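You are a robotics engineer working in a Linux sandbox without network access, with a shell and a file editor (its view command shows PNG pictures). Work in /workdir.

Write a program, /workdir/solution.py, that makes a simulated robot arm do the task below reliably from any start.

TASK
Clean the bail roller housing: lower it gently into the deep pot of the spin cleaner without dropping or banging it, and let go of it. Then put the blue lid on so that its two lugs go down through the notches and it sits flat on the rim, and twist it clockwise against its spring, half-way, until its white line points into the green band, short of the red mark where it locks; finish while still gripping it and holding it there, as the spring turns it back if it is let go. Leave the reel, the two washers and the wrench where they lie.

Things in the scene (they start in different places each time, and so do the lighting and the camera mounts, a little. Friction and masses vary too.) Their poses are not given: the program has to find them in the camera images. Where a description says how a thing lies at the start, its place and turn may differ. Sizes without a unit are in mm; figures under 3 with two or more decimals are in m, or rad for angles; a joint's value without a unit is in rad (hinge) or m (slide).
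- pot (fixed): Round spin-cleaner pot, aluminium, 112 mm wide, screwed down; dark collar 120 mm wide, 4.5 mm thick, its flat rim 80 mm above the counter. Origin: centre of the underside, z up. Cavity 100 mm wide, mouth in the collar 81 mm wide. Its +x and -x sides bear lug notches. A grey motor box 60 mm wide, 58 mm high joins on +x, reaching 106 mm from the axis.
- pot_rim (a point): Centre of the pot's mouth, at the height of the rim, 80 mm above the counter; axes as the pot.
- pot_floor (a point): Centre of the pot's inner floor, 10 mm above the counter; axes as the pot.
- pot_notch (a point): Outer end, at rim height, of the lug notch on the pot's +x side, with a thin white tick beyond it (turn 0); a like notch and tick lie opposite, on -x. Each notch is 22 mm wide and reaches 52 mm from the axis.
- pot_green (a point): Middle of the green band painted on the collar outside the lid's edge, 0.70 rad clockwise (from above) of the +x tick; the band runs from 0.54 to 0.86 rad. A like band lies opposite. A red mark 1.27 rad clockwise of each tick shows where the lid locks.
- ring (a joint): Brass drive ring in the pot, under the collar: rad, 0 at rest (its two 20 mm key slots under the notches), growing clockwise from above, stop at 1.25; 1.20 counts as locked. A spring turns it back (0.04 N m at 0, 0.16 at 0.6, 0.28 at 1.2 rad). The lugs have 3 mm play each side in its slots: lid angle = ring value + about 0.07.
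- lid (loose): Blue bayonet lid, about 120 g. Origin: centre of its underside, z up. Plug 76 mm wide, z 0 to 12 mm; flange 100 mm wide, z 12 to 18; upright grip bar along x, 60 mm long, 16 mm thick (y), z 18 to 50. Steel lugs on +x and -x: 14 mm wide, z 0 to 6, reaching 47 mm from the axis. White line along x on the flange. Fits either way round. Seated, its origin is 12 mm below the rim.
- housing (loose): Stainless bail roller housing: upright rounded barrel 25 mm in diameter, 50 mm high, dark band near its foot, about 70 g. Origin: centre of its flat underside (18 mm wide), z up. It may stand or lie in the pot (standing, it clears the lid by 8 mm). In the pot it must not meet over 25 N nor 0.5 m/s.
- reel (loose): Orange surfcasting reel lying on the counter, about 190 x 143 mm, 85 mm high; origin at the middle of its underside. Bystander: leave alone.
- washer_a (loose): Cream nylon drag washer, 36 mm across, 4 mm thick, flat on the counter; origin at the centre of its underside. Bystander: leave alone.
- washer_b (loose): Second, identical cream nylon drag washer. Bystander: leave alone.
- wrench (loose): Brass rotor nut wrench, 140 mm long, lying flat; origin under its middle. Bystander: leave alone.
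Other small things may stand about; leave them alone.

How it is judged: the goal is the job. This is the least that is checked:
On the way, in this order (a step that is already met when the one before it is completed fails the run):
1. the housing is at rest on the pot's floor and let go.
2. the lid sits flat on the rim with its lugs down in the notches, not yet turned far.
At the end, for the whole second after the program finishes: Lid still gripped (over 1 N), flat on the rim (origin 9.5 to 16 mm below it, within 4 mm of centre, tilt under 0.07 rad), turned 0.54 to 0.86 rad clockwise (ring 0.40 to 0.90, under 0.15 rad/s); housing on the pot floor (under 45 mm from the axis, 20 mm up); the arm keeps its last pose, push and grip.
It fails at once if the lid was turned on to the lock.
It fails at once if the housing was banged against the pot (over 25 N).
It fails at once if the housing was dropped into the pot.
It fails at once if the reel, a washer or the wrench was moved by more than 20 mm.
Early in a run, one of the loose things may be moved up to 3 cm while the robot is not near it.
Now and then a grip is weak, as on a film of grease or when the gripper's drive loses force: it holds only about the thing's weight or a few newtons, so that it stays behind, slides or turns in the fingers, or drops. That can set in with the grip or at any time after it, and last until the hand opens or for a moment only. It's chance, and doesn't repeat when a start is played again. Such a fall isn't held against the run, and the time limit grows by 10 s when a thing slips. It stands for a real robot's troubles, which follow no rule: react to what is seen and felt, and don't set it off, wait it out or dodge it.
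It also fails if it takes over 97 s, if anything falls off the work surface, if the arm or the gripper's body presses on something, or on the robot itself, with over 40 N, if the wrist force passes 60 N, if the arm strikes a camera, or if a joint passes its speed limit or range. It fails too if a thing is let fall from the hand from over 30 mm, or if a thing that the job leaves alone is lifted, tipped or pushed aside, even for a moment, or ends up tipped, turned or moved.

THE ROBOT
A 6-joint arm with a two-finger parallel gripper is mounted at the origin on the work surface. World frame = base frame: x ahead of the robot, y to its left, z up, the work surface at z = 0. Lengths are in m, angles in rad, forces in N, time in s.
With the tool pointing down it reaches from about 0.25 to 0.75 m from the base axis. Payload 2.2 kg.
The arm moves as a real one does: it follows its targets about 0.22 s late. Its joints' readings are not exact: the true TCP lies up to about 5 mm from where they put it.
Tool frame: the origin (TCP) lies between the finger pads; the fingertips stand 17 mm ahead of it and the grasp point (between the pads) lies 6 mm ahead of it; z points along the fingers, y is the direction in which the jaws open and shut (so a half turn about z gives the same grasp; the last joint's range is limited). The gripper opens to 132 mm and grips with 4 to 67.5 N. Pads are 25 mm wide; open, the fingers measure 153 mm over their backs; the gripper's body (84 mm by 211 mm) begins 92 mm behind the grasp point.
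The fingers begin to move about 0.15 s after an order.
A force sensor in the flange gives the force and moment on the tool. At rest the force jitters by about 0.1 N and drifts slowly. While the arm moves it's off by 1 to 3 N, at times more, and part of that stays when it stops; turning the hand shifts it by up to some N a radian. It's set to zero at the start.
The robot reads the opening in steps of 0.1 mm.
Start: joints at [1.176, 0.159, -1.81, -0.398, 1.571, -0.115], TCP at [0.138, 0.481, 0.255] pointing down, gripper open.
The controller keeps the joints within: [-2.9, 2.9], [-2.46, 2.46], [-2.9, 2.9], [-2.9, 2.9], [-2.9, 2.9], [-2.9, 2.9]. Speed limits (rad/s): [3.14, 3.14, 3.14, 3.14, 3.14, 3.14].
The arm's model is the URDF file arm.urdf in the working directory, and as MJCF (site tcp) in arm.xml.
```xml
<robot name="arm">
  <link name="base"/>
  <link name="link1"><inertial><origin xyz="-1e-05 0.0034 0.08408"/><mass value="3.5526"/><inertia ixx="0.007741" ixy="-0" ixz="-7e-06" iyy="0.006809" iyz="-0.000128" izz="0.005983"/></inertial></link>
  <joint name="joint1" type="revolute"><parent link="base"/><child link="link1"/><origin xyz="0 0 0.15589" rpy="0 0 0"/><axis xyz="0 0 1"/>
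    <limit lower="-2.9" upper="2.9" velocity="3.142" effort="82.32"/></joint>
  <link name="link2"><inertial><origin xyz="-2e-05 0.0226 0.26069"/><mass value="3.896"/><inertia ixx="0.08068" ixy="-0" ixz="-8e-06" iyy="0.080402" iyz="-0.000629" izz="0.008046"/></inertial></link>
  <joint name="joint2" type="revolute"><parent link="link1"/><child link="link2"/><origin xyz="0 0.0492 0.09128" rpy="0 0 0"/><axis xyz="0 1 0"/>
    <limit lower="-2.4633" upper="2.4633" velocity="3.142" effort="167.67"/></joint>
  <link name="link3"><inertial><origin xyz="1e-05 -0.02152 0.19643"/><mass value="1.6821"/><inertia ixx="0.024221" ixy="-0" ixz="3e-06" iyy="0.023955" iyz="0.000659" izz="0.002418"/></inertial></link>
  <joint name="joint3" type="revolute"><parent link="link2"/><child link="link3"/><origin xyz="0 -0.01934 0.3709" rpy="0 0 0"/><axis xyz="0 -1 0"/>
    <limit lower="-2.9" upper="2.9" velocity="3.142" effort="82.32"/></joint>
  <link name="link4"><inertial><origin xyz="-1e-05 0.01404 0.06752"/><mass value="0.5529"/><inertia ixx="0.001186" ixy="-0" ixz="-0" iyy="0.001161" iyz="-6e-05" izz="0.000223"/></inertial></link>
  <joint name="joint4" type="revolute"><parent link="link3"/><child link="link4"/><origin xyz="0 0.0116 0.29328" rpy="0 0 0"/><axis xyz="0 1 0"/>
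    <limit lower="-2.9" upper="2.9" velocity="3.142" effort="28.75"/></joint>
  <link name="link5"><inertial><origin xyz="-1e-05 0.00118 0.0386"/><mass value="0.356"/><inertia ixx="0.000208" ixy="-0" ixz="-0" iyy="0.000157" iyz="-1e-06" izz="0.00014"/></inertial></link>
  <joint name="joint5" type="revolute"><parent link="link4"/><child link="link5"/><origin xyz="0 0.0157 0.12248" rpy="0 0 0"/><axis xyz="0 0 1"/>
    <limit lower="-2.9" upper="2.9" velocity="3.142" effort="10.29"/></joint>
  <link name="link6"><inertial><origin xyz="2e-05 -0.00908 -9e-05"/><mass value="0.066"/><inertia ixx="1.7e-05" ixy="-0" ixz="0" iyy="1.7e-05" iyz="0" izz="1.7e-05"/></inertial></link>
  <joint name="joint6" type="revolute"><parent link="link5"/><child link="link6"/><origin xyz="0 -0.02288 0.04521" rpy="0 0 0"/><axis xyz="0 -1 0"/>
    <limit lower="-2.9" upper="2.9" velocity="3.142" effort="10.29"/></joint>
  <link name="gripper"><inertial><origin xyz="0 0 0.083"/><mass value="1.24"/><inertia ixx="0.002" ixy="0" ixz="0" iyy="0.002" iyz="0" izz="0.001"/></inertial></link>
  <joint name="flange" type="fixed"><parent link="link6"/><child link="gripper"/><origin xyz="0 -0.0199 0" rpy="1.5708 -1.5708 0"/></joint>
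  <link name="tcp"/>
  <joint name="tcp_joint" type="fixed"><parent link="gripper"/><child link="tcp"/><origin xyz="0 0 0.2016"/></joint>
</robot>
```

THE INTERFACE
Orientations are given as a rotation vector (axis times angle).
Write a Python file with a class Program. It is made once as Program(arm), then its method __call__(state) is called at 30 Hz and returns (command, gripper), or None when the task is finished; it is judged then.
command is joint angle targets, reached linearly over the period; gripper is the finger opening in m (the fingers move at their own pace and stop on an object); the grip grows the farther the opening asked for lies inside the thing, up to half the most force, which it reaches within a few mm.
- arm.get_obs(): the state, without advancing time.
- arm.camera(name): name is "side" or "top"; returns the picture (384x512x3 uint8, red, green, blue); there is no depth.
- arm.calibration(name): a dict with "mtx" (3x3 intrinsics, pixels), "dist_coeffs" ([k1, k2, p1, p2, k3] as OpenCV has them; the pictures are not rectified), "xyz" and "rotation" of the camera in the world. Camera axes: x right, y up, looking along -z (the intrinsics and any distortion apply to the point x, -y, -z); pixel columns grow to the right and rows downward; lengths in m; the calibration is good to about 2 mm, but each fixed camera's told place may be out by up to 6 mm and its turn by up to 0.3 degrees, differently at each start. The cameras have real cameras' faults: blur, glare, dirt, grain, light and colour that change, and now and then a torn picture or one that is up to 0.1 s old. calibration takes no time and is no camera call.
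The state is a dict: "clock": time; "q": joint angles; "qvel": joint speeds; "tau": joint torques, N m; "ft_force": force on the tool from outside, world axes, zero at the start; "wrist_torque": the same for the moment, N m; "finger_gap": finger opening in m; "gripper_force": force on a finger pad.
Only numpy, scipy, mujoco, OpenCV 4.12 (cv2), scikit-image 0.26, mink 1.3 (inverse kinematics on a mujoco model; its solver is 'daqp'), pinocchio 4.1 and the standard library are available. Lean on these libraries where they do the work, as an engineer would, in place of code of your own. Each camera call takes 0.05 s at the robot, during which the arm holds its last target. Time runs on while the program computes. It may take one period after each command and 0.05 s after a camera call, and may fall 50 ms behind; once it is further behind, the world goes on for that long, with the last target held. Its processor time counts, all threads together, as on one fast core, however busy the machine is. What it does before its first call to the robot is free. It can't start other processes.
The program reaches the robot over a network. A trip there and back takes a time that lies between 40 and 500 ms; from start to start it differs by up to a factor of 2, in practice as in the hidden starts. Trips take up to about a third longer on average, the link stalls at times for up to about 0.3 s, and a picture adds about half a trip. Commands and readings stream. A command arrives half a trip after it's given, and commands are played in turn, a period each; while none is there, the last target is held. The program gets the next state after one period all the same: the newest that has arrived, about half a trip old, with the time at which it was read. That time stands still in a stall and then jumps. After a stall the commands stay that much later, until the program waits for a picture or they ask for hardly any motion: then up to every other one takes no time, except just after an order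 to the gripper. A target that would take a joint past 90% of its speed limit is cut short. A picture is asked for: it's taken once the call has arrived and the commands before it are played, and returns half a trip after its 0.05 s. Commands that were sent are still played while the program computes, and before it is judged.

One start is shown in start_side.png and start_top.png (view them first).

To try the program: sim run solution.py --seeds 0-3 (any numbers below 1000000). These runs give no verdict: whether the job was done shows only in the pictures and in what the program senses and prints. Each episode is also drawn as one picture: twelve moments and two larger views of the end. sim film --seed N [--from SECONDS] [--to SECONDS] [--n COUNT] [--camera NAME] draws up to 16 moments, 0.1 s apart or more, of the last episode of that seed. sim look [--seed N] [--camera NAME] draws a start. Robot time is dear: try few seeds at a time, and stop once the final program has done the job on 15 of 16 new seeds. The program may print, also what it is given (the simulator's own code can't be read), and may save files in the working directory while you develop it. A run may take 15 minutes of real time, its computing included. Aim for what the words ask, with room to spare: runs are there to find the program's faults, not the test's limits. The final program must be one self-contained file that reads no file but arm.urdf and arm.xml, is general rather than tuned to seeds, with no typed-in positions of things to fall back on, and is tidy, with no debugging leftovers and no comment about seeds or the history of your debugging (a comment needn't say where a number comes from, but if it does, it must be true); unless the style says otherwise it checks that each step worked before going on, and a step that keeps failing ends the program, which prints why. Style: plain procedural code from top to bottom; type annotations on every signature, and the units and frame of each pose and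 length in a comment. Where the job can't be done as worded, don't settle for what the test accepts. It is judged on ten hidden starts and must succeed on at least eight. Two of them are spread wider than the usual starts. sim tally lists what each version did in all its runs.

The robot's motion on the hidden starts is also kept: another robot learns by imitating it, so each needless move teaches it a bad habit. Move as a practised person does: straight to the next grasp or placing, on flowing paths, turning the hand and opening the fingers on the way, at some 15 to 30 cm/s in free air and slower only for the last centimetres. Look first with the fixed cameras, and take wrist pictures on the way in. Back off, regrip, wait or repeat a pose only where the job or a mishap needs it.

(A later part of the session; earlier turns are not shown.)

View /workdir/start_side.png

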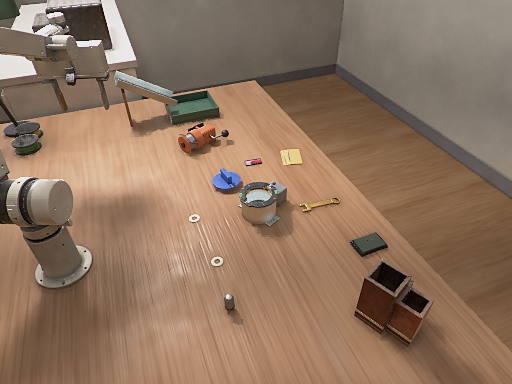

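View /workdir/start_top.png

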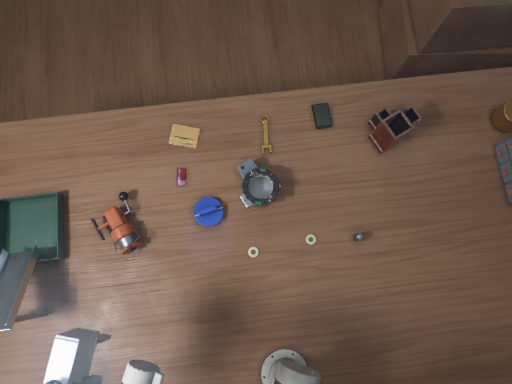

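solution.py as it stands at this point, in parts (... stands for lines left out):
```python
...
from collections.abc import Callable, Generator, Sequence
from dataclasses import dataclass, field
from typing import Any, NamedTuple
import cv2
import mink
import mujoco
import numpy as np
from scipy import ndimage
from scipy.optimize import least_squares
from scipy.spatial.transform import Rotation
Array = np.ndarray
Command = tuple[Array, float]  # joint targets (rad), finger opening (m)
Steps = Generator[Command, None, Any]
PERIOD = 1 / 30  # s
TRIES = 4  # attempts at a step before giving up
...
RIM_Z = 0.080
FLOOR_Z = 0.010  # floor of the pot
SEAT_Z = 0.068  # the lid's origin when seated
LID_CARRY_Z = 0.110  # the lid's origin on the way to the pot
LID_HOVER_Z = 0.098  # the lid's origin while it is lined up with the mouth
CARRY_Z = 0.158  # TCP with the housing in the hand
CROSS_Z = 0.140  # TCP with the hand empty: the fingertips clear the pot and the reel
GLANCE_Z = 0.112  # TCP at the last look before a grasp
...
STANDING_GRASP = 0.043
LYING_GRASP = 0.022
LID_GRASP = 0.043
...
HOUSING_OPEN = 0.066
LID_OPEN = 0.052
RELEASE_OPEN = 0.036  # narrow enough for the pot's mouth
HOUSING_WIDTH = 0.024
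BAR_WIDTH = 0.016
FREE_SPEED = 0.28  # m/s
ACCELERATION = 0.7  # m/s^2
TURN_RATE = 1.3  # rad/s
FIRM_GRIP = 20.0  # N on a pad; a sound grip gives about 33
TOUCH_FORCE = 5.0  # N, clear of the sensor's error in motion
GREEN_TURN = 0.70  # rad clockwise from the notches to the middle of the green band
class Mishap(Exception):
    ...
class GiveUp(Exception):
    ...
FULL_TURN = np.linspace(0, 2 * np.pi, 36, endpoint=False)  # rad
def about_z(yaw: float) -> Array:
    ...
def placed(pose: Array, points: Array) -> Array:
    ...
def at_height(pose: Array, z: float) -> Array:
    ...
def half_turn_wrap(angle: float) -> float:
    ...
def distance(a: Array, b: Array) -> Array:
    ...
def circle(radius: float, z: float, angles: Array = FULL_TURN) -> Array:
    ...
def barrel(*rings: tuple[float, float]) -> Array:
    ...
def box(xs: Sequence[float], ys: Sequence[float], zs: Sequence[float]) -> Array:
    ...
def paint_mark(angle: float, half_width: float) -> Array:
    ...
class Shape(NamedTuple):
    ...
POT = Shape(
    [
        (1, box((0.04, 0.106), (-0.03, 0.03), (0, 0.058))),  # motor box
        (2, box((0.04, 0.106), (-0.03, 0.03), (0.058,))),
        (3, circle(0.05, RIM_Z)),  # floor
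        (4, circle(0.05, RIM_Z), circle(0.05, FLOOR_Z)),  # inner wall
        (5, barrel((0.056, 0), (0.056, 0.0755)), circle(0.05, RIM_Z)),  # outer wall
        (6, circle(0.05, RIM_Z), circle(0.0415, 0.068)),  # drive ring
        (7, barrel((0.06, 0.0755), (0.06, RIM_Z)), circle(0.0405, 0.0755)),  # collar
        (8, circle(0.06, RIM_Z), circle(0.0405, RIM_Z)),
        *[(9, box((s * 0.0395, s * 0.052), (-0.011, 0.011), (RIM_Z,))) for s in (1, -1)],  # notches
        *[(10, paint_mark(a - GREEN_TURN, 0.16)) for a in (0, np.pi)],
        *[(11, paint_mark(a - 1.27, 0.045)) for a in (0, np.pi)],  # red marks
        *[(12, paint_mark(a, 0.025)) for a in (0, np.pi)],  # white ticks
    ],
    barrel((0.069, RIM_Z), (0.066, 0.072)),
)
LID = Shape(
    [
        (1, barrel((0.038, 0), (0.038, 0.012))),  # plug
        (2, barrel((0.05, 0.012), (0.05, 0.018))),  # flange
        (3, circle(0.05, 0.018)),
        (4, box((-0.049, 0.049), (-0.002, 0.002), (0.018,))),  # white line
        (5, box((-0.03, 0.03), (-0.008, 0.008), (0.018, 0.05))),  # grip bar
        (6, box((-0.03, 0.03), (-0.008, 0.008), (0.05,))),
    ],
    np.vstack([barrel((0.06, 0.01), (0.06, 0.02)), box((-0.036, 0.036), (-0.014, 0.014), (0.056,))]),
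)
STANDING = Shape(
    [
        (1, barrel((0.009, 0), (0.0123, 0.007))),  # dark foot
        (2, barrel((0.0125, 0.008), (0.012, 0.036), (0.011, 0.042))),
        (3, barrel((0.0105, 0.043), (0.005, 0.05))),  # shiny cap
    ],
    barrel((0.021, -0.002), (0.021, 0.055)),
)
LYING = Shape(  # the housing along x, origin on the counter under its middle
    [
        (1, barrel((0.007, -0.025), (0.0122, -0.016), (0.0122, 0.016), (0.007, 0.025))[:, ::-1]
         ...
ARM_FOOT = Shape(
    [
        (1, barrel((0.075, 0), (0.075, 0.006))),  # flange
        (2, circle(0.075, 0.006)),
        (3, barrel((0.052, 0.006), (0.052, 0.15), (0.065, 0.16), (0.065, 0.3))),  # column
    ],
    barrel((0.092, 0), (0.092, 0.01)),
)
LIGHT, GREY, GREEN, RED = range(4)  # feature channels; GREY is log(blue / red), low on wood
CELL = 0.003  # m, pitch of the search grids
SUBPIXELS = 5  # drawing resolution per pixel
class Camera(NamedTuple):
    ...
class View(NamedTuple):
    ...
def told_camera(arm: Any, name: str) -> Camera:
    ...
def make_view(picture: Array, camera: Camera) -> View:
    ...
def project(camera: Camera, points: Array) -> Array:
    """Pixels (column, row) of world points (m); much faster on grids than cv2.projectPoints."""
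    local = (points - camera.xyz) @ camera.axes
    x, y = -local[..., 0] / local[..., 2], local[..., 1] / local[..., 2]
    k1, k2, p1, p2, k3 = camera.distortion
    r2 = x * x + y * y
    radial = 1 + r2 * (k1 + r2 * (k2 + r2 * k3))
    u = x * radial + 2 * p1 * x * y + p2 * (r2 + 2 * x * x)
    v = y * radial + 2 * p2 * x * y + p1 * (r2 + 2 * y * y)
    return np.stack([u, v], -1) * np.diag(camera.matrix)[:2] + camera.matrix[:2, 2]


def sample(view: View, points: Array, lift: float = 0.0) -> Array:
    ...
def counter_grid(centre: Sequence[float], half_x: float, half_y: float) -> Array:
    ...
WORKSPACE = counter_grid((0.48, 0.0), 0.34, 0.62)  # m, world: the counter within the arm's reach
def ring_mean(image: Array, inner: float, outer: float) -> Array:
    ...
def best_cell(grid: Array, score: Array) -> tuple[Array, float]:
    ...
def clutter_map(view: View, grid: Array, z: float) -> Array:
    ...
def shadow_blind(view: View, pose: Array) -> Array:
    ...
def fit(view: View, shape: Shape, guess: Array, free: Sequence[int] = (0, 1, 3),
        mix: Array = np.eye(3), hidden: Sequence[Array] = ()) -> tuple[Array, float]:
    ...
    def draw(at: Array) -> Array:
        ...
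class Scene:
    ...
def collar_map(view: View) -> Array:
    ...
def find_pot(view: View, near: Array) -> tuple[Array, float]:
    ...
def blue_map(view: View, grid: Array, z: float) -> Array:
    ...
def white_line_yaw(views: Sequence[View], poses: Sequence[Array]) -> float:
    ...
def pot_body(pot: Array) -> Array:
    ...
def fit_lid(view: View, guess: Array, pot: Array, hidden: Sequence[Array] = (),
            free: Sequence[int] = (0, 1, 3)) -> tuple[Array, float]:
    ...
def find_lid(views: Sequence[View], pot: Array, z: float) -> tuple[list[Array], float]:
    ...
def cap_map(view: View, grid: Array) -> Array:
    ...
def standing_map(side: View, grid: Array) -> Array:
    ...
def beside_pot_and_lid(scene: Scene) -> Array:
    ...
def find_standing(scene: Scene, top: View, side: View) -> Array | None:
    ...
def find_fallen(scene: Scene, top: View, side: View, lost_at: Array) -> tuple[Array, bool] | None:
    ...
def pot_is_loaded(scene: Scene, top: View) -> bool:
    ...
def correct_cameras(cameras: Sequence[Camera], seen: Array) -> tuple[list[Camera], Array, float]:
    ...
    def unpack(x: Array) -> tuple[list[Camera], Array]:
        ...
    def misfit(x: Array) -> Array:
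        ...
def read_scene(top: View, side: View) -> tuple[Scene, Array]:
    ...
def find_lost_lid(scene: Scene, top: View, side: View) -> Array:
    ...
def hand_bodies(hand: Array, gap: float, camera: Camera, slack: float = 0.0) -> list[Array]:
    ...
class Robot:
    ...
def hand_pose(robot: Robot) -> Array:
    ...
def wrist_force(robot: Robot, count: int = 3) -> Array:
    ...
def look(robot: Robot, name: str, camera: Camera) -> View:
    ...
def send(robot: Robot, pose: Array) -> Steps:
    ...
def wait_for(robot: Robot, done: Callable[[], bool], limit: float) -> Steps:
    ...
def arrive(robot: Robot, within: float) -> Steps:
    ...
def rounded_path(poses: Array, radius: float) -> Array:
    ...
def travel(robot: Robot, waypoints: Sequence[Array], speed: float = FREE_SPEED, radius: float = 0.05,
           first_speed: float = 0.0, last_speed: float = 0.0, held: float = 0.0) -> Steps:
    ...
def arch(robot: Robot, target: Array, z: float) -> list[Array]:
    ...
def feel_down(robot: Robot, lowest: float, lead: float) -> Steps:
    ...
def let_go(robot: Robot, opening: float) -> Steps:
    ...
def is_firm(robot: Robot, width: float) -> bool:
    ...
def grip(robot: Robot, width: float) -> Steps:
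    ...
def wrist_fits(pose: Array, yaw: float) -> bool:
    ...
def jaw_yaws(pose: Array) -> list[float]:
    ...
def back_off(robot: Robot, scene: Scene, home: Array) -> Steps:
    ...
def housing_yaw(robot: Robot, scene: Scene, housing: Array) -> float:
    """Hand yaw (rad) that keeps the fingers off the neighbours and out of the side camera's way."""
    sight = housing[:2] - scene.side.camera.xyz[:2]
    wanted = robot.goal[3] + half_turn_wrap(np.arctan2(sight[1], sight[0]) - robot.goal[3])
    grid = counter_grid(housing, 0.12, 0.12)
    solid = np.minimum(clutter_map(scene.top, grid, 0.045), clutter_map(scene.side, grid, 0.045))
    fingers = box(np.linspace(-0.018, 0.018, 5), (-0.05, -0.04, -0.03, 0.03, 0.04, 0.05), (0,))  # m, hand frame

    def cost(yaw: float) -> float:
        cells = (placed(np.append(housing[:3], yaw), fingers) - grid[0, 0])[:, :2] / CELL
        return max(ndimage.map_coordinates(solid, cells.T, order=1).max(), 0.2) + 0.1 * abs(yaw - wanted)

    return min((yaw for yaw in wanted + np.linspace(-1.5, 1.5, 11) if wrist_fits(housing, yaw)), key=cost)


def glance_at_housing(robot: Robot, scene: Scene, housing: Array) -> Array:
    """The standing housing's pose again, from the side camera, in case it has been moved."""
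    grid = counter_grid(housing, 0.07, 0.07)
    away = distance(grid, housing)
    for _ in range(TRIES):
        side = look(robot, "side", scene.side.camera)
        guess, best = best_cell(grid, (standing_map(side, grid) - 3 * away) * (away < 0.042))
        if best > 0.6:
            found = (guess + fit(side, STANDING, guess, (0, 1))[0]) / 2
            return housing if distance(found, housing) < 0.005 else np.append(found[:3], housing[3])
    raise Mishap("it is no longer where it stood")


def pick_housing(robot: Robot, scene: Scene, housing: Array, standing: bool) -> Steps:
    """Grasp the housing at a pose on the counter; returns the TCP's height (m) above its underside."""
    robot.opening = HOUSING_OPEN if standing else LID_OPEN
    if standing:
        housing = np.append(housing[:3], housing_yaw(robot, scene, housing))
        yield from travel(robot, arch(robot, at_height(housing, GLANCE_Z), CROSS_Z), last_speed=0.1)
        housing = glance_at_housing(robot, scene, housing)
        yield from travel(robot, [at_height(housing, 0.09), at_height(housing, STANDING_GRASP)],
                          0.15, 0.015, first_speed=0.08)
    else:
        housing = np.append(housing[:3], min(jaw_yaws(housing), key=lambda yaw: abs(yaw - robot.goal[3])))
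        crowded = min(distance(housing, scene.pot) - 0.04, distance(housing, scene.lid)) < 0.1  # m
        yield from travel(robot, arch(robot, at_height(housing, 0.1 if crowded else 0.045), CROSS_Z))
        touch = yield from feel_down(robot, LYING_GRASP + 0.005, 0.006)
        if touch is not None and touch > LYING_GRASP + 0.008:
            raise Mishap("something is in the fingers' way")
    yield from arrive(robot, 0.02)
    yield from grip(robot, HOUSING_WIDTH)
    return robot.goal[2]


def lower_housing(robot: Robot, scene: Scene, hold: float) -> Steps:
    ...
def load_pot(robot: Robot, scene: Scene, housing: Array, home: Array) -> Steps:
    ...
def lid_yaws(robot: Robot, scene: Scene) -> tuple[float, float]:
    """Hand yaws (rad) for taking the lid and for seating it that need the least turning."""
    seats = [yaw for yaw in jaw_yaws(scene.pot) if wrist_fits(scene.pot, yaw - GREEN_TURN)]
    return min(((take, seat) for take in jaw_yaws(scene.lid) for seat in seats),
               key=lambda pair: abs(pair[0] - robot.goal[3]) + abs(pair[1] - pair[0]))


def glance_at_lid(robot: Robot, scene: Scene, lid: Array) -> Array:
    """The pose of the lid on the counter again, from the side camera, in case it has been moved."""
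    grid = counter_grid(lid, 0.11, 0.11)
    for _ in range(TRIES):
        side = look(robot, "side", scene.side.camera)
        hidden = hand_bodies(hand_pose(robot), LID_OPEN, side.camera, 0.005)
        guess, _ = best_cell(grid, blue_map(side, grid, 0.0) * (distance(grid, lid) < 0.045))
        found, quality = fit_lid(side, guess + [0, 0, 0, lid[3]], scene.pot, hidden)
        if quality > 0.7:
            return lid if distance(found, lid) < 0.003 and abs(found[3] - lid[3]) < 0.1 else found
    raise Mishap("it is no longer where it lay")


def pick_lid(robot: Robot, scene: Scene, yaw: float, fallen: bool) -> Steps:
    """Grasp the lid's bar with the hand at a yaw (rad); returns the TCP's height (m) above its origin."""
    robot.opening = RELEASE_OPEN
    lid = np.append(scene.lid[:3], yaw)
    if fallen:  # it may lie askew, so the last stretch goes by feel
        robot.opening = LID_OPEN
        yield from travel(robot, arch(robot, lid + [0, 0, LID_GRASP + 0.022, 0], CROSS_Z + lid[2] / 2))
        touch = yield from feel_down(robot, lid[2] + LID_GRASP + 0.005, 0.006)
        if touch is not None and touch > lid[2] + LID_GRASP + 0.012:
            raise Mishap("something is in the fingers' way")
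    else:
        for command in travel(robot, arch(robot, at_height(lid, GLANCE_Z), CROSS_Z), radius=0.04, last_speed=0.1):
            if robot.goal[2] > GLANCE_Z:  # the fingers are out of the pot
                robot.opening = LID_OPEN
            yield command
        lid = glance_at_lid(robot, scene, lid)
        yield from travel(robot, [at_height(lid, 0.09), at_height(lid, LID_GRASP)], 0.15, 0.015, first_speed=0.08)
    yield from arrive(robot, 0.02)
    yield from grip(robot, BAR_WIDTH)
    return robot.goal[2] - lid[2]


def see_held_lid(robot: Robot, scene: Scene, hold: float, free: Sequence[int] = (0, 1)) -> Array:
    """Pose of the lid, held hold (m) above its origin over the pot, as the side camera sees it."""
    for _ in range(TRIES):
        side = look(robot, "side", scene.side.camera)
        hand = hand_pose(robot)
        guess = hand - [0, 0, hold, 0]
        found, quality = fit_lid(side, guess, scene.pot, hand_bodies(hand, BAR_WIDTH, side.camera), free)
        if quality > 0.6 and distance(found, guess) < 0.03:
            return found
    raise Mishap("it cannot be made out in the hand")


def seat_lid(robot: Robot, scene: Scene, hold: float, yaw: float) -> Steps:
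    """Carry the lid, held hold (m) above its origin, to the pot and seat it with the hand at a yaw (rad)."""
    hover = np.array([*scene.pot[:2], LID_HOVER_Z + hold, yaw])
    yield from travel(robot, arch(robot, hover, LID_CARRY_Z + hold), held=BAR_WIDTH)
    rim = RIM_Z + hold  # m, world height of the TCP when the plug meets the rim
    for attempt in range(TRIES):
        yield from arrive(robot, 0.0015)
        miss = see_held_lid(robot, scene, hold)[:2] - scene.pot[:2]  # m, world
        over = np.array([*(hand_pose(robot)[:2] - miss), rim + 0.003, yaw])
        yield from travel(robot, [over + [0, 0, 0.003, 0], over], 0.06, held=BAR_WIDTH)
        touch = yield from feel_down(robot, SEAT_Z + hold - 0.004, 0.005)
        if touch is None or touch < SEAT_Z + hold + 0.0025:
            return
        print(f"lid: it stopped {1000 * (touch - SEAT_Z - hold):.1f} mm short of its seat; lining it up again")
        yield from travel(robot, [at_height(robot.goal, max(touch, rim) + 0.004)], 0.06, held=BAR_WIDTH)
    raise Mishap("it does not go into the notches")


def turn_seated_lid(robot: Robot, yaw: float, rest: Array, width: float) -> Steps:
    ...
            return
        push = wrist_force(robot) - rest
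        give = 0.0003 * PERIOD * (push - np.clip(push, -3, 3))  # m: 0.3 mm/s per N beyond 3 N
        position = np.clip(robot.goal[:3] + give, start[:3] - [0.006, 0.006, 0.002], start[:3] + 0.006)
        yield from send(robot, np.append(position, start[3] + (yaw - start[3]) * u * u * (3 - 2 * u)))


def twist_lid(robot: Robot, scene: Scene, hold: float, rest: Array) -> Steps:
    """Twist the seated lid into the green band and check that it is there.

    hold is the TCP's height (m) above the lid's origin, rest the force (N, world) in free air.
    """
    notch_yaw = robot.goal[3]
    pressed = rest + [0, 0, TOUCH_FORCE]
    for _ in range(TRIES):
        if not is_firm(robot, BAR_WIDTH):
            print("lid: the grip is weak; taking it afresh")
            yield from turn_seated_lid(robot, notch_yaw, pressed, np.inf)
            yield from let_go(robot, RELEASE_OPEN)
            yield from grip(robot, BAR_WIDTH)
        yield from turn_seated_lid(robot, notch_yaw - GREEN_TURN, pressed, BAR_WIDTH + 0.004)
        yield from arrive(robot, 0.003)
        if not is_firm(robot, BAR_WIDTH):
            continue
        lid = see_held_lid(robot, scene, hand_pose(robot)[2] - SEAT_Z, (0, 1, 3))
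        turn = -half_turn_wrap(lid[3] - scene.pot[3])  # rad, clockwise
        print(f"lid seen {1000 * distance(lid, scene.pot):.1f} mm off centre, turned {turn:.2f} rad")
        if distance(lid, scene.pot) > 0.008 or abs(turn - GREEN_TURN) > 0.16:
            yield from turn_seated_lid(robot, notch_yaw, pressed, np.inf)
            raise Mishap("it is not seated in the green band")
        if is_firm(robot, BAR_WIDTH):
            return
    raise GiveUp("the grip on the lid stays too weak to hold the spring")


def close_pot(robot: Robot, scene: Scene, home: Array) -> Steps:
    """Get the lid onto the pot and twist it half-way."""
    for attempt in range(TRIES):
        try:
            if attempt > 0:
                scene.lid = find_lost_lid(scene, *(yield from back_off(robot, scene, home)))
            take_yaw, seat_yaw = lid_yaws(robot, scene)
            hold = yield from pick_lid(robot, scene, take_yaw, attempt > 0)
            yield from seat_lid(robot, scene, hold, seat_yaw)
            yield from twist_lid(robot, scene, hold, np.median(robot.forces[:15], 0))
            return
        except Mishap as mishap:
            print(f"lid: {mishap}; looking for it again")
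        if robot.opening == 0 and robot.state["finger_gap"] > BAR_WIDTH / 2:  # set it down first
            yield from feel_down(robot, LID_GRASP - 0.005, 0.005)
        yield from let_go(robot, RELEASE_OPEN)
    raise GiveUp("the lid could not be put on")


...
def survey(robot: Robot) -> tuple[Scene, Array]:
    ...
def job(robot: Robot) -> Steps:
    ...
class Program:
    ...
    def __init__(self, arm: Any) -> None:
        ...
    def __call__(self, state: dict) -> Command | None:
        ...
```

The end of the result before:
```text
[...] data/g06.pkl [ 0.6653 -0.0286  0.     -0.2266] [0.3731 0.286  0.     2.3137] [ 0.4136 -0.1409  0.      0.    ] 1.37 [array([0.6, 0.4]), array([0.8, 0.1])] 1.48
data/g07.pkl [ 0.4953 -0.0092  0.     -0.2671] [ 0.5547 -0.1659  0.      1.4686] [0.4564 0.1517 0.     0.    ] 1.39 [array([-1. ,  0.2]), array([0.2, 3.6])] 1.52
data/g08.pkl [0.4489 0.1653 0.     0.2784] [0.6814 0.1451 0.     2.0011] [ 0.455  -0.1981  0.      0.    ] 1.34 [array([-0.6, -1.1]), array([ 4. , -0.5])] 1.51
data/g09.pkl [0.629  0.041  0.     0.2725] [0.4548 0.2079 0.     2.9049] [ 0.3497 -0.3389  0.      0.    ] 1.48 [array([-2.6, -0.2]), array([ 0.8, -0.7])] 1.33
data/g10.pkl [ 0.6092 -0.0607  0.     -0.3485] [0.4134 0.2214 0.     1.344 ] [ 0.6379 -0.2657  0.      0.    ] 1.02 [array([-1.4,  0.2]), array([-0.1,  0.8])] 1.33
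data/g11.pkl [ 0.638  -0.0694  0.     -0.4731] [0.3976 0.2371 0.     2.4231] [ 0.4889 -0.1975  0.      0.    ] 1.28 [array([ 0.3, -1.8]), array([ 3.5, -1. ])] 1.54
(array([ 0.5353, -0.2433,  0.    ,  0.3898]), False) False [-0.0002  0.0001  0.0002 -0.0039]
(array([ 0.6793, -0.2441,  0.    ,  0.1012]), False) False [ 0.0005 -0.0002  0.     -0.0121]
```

```bash
cd /workdir; python - <<'E'
s=open('solution.py').read()
a=s.index("    grid = counter_grid(housing, 0.12, 0.12)"); b=s.index("    return min((yaw for yaw in wanted")
s=s[:a]+'''    grid = counter_grid(housing, 0.18, 0.18)
    fingers = box(np.linspace(-0.018, 0.018, 5), (-0.05, -0.04, -0.03, 0.03, 0.04, 0.05), (0.045,))
    body = box(np.linspace(-0.07, 0.07, 15), np.linspace(-0.135, 0.135, 28), (0.135,))  # m, hand frame, world z
    solids = [np.minimum(*(clutter_map(view, grid, part[0, 2]) for view in (scene.top, scene.side)))
              for part in (fingers, body)]

    def cost(yaw: float) -> float:
        """Clutter that both cameras put in the hand's way, plus the turn (rad) from the wanted yaw."""
        cells = [(placed(np.append(housing[:3], yaw), part) - grid[0, 0])[:, :2] / CELL for part in (fingers, body)]
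        worst = [ndimage.map_coordinates(solid, at.T, order=1).max() for solid, at in zip(solids, cells)]
        return np.maximum(worst, 0.2).sum() + 0.1 * abs(yaw - wanted)

'''+s[b:]
s=s.replace('''seat it with the hand at a yaw (rad)."""''','''seat it with the hand at a yaw (rad).

    Returns the wrist force (N, world) read in free air just before.
    """''')
s=s.replace('''        over = np.array([*(hand''','''        rest = wrist_force(robot)
        over = np.array([*(hand''').replace('''+ 0.0025:
            return
''','''+ 0.0025:
            return rest
''').replace('''            yield from seat_lid(robot, scene, hold, seat_yaw)
            yield from twist_lid(robot, scene, hold, np.median(robot.forces[:15], 0))''','''            rest = yield from seat_lid(robot, scene, hold, seat_yaw)
            yield from twist_lid(robot, scene, rest)''').replace('''def twist_lid(robot: Robot, scene: Scene, hold: float, rest''','''def twist_lid(robot: Robot, scene: Scene, rest''').replace('''    hold is the TCP's height (m) above the lid's origin, rest the force (N, world) in free air.''','''    rest is the wrist force (N, world) in free air.''')
s=s.replace('''    local = (points - camera.xyz) @ camera.axes
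    x, y = -local[..., 0] / local[..., 2], local[..., 1] / local[..., 2]
''','''    right, up, back = camera.axes.T @ points.reshape(-1, 3).T - (camera.xyz @ camera.axes)[:, None]
    x, y = (-right / back).astype(np.float32), (up / back).astype(np.float32)
''').replace("k1, k2, p1, p2, k3 = camera.distortion","k1, k2, p1, p2, k3 = camera.distortion.tolist()").replace('''    return np.stack([u, v], -1) * np.diag(camera.matrix)[:2] + camera.matrix[:2, 2]''','''    (fx, _, cx), (_, fy, cy), _ = camera.matrix.tolist()
    return np.stack([fx * u + cx, fy * v + cy], -1).reshape(*points.shape[:-1], 2)''')
s=s.replace("(-right / back).astype(np.float32), (up / back).astype(np.float32)","-right / back, up / back")
open('solution.py','w').write(s)
E
OPENBLAS_NUM_THREADS=1 python -m cProfile -s tottime dev/t7.py | cut -c1-170| head -36
cat > dev/note.py <<'E'

_LOG={}
_rs=read_scene
def read_scene(t,s):
    sc,h=_rs(t,s); _LOG['scene']=dict(cams=[tuple(sc.top.camera),tuple(sc.side.camera)],pot=sc.pot,lid=sc.lid,h=h); print('pot',sc.pot.round(3),'lid',sc.lid.round(3),'h',h.round(3)); return sc,h
def _tr(name):
    f=globals()[name]
    def g(robot,*a):
        r=f(robot,*a); print('  ',name,'t=%.1f'%robot.state['clock'],((r-(a[1] if name.startswith('gl') else a[0].pot))*[1e3,1e3,1e3,1]).round(2))
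        if name=='see_held_lid': _LOG.setdefault('held',[]).append((len(robot.arm.log['pics'])-1,a[1],hand_pose(robot),r))
        robot.arm.log.update(_LOG); return r
    globals()[name]=g
for _n in('glance_at_housing','glance_at_lid','see_held_lid'): _tr(_n)
_fd=feel_down
def feel_down(robot,lo,lead):
    r=yield from _fd(robot,lo,lead); print('   feel t=%.1f'%robot.state['clock'],r and round((r-lo-.004)*1e3,1),'gap',robot.state['finger_gap'],'gf %.1f'%robot.state['gripper_force']); return r
E
cat > dev/probe.py <<'E'

_sl=seat_lid
_shl=see_held_lid
def see_held_lid(robot,scene,*a):
    r=_shl(robot,scene,*a); robot.arm.camera('top'); return r
def seat_lid(robot,scene,hold,yaw):
    rest=yield from _sl(robot,scene,hold,yaw)
    g=robot.goal+[0,0,.002,0]; yield from travel(robot,[g]); yield from wait_for(robot,lambda:False,.4); out=[]
    for d in np.array([[1,0,0,0],[-1,0,0,0],[0,1,0,0],[0,-1,0,0]]):
        for i in range(80):
            if (wrist_force(robot)-rest)@d[:3]<-4: break
            yield from send(robot,robot.goal+d*.005*PERIOD)
        out.append(hand_pose(robot)@np.abs(d))
        if len(out)==2: g[0]=np.mean(out)
        if len(out)==4: g[1]=np.mean(out[2:])
        yield from travel(robot,[g]); yield from wait_for(robot,lambda:False,.45)
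    h=_LOG['held'][0]; robot.arm.log['truth']=g[:2].copy()
    print('   play',np.round([1e3*(out[0]-out[1]),1e3*(out[2]-out[3])],1),'ERR',((h[2][:2]-(h[3][:2]-scene.pot[:2])-g[:2])*1e3).round(1))
    yield from feel_down(robot,g[2]-.006,.003)
    return rest
E
cat solution.py dev/note.py dev/probe.py dev/wrap.py > exp3.py; sim run exp3.py --seeds 0-3
```

```text
data/g00.pkl [ 0.5481 -0.0131  0.     -0.4752] [ 0.544  -0.2597  0.      2.7332] [0.5553 0.367  0.     0.    ] 1.65 [array([-0.2, -1.6]), array([0. , 1.4])] 1.32
data/g01.pkl [ 0.6402 -0.04    0.     -0.4177] [ 0.5154 -0.1593  0.      2.6413] [0.5083 0.2678 0.     0.    ] 1.37 [array([ 1.3, -0.7]), array([-0.3,  0.5])] 1.31
data/g02.pkl [ 0.5596 -0.0507  0.      0.4461] [ 0.6043 -0.2552  0.      1.608 ] [0.589  0.1335 0.     0.    ] 1.26 [array([0.2, 0.2]), array([ 0.4, -0.1])] 1.2
data/g03.pkl [0.5754 0.0109 0.     0.0724] [ 0.5993 -0.3401  0.      1.5109] [0.494  0.1956 0.     0.    ] 1.35 [array([1.1, 0.3]), array([-0.2, -0.4])] 1.24
data/g04.pkl [ 0.6065 -0.0962  0.      0.4277] [0.5837 0.2833 0.     1.0848] [ 0.6394 -0.296   0.      0.    ] 1.02 [array([ 0.3, -0.2]), array([2.7, 1.1])] 1.16
data/g05.pkl [ 0.4668  0.0694  0.     -0.1148] [0.6712 0.1512 0.     1.0563] [ 0.5032 -0.314   0.      0.    ] 1.17 [array([-0.4, -1. ]), array([1.1, 1.1])] 1.23
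data/g06.pkl [ 0.6653 -0.0286  0.     -0.2266] [0.3731 0.286  0.     2.3137] [ 0.4136 -0.1409  0.      0.    ] 1.37 [array([0.6, 0.4]), array([0.8, 0.1])] 1.29
data/g07.pkl [ 0.4953 -0.0092  0.     -0.2671] [ 0.5547 -0.1659  0.      1.4686] [0.4564 0.1517 0.     0.    ] 1.39 [array([-1. ,  0.2]), array([0.2, 3.6])] 1.31
data/g08.pkl [0.4489 0.1653 0.     0.2784] [0.6814 0.1451 0.     2.0011] [ 0.455  -0.1981  0.      0.    ] 1.34 [array([-0.6, -1.1]), array([ 4. , -0.5])] 1.4
data/g09.pkl [0.629  0.041  0.     0.2725] [0.4548 0.2079 0.     2.9049] [ 0.3497 -0.3389  0.      0.    ] 1.48 [array([-2.6, -0.2]), array([ 0.8, -0.7])] 1.3
data/g10.pkl [ 0.6092 -0.0607  0.     -0.3485] [0.4134 0.2214 0.     1.344 ] [ 0.6379 -0.2657  0.      0.    ] 1.02 [array([-1.4,  0.2]), array([-0.1,  0.8])] 1.29
data/g11.pkl [ 0.638  -0.0694  0.     -0.4731] [0.3976 0.2371 0.     2.4231] [ 0.4889 -0.1975  0.      0.    ] 1.28 [array([ 0.4, -1.7]), array([ 3.5, -1. ])] 1.22
(array([ 0.5353, -0.2433,  0.    ,  0.3898]), False) False [-0.0002  0.0001  0.0002 -0.0039]
(array([ 0.6793, -0.2441,  0.    ,  0.1012]), False) False [ 0.0005 -0.0002  0.     -0.0121]
         2296791 function calls (2278531 primitive calls) in 22.600 seconds

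   Ordered by: internal time

   ncalls  tottime  percall  cumtime  percall filename:lineno(function)
     9644    4.110    0.000    9.226    0.001 solution.py:296(draw)
      252    3.404    0.014    3.404    0.014 {filter2D}
    13696    2.773    0.000    3.444    0.000 solution.py:212(project)
      150    1.493    0.010   13.007    0.087 solution.py:270(fit)
     3216    1.408    0.000    1.559    0.000 _linalg.py:382(solve)
    65304    0.865    0.000    0.865    0.000 {fillPoly}
     9806    0.640    0.000    0.640    0.000 {GaussianBlur}
      416    0.495    0.001    0.495    0.001 {remap}
    14201    0.480    0.000    0.512    0.000 shape_base.py:380(stack)
    76921    0.461    0.000    0.461    0.000 {convexHull}
      416    0.385    0.001    2.488    0.006 solution.py:225(sample)
    11063    0.366    0.000    0.366    0.000 {method 'reduce' of 'numpy.ufunc' objects}
       64    0.345    0.005    0.345    0.005 {built-in method scipy.ndimage._nd_image.rank_filter}
    10052    0.320    0.000    0.530    0.000 solution.py:76(placed)
     9644    0.319    0.000    0.624    0.000 _shape_base_impl.py:749(array_split)
    26232    0.267    0.000    0.267    0.000 {method 'astype' of 'numpy.ndarray' objects}
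     1732    0.156    0.000    0.231    0.000 solution.py:477(unpack)
seed 0: ran (30.57 s, 0.47 s of it while the program computed)
  peaks (forces smoothed over 0.04 s; joint_speed as a share of its limit): {'wrist_N': 33.18, 'joint_speed': 0.29}
  printed:
    pot [ 0.548 -0.013  0.    -0.473] lid [ 0.544 -0.26   0.     2.738] h [0.555 0.367 0.    0.   ]
       glance_at_housing t=3.1 [0. 0. 0. 0.]
    log 6
       feel t=9.2 None gap 0.023999999999999997 gf 25.2
       glance_at_lid t=12.3 [0. 0. 0. 0.]
       see_held_lid t=16.0 [-0.8  -5.4  98.17 -0.  ]
       feel t=18.4 1.0 gap 0.015899999999999997 gf 33.7
       play [4.5 5.4] ERR [-0.2  0.5]
       feel t=26.6 0.7 gap 0.015899999999999997 gf 33.7
       see_held_lid t=29.0 [-1.13  3.68 68.03 -0.7 ]
    lid seen 3.8 mm off centre, turned 0.70 rad
    Done: the housing is in the pot and the lid is held in the green band.
seed 1: ran (27.09 s, 0.47 s of it while the program computed)
  peaks (forces smoothed over 0.04 s; joint_speed as a share of its limit): {'wrist_N': 33.65, 'joint_speed': 0.4}
  printed:
    pot [ 0.56  -0.051  0.     0.442] lid [ 0.604 -0.255  0.     1.611] h [0.589 0.134 0.    0.   ]
       glance_at_housing t=3.5 [0. 0. 0. 0.]
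    log 5
       feel t=8.3 0.8 gap 0.0237 gf 33.8
       glance_at_lid t=10.4 [0. 0. 0. 0.]
       see_held_lid t=14.4 [-1.8  -4.1  98.54  0.  ]
       feel t=16.7 0.9 gap 0.015899999999999997 gf 33.8
       play [2.7 4.9] ERR [0.1 2.8]
       feel t=22.7 0.8 gap 0.015899999999999997 gf 33.7
       see_held_lid t=25.5 [ 1.54 -1.24 68.   -0.77]
    lid seen 2.0 mm off centre, turned 0.77 rad
    Done: the housing is in the pot and the lid is held in the green band.
seed 2: ran (32.62 s, 0.44 s of it while the program computed)
  peaks (forces smoothed over 0.04 s; joint_speed as a share of its limit): {'wrist_N': 35.32, 'joint_speed': 0.33}
  printed:
    pot [ 0.64  -0.04   0.    -0.419] lid [ 0.516 -0.159  0.     2.643] h [0.509 0.268 0.    0.   ]
       glance_at_housing t=3.1 [0. 0. 0. 0.]
    log 7
       feel t=8.7 0.9 gap 0.0237 gf 33.8
       glance_at_lid t=11.7 [9.140e+00 2.605e+01 0.000e+00 1.000e-02]
       see_held_lid t=15.2 [-1.75 -3.09 98.06 -0.  ]
       feel t=18.4 None gap 0.015899999999999997 gf 18.4
       play [1.7 2.1] ERR [-7.9  1.7]
       feel t=27.9 2.6 gap 0.015899999999999997 gf 37.9
       see_held_lid t=31.0 [ 1.37  1.98 68.   -0.69]
    lid seen 2.4 mm off centre, turned 0.69 rad
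    Done: the housing is in the pot and the lid is held in the green band.
seed 3: ran (27.65 s, 0.58 s of it while the program computed)
  peaks (forces smoothed over 0.04 s; joint_speed as a share of its limit): {'wrist_N': 45.9, 'joint_speed': 0.38}
  printed:
    pot [0.575 0.011 0.    0.065] lid [ 0.599 -0.34   0.     1.526] h [0.494 0.194 0.    0.   ]
       glance_at_housing t=3.1 [0. 0. 0. 0.]
    log 8
       feel t=7.7 1.2 gap 0.0237 gf 33.8
       glance_at_lid t=10.3 [0. 0. 0. 0.]
       see_held_lid t=14.8 [-4.000e-02 -5.330e+00  9.816e+01  0.000e+00]
       feel t=16.9 0.8 gap 0.015899999999999997 gf 33.8
       play [4.1 5.4] ERR [1.6 1.1]
       feel t=24.1 0.9 gap 0.015899999999999997 gf 33.7
       see_held_lid t=26.1 [-1.000e-02 -2.600e-01  6.798e+01 -7.100e-01]
    lid seen 0.3 mm off centre, turned 0.71 rad
    Done: the housing is in the pot and the lid is held in the green band.
seed 0 drawn, picture: /workdir/pics/film_21_0.png
seed 1 drawn, picture: /workdir/pics/film_21_1.png
seed 2 drawn, picture: /workdir/pics/film_21_2.png
seed 3 drawn, picture: /workdir/pics/film_21_3.png
4 run
```

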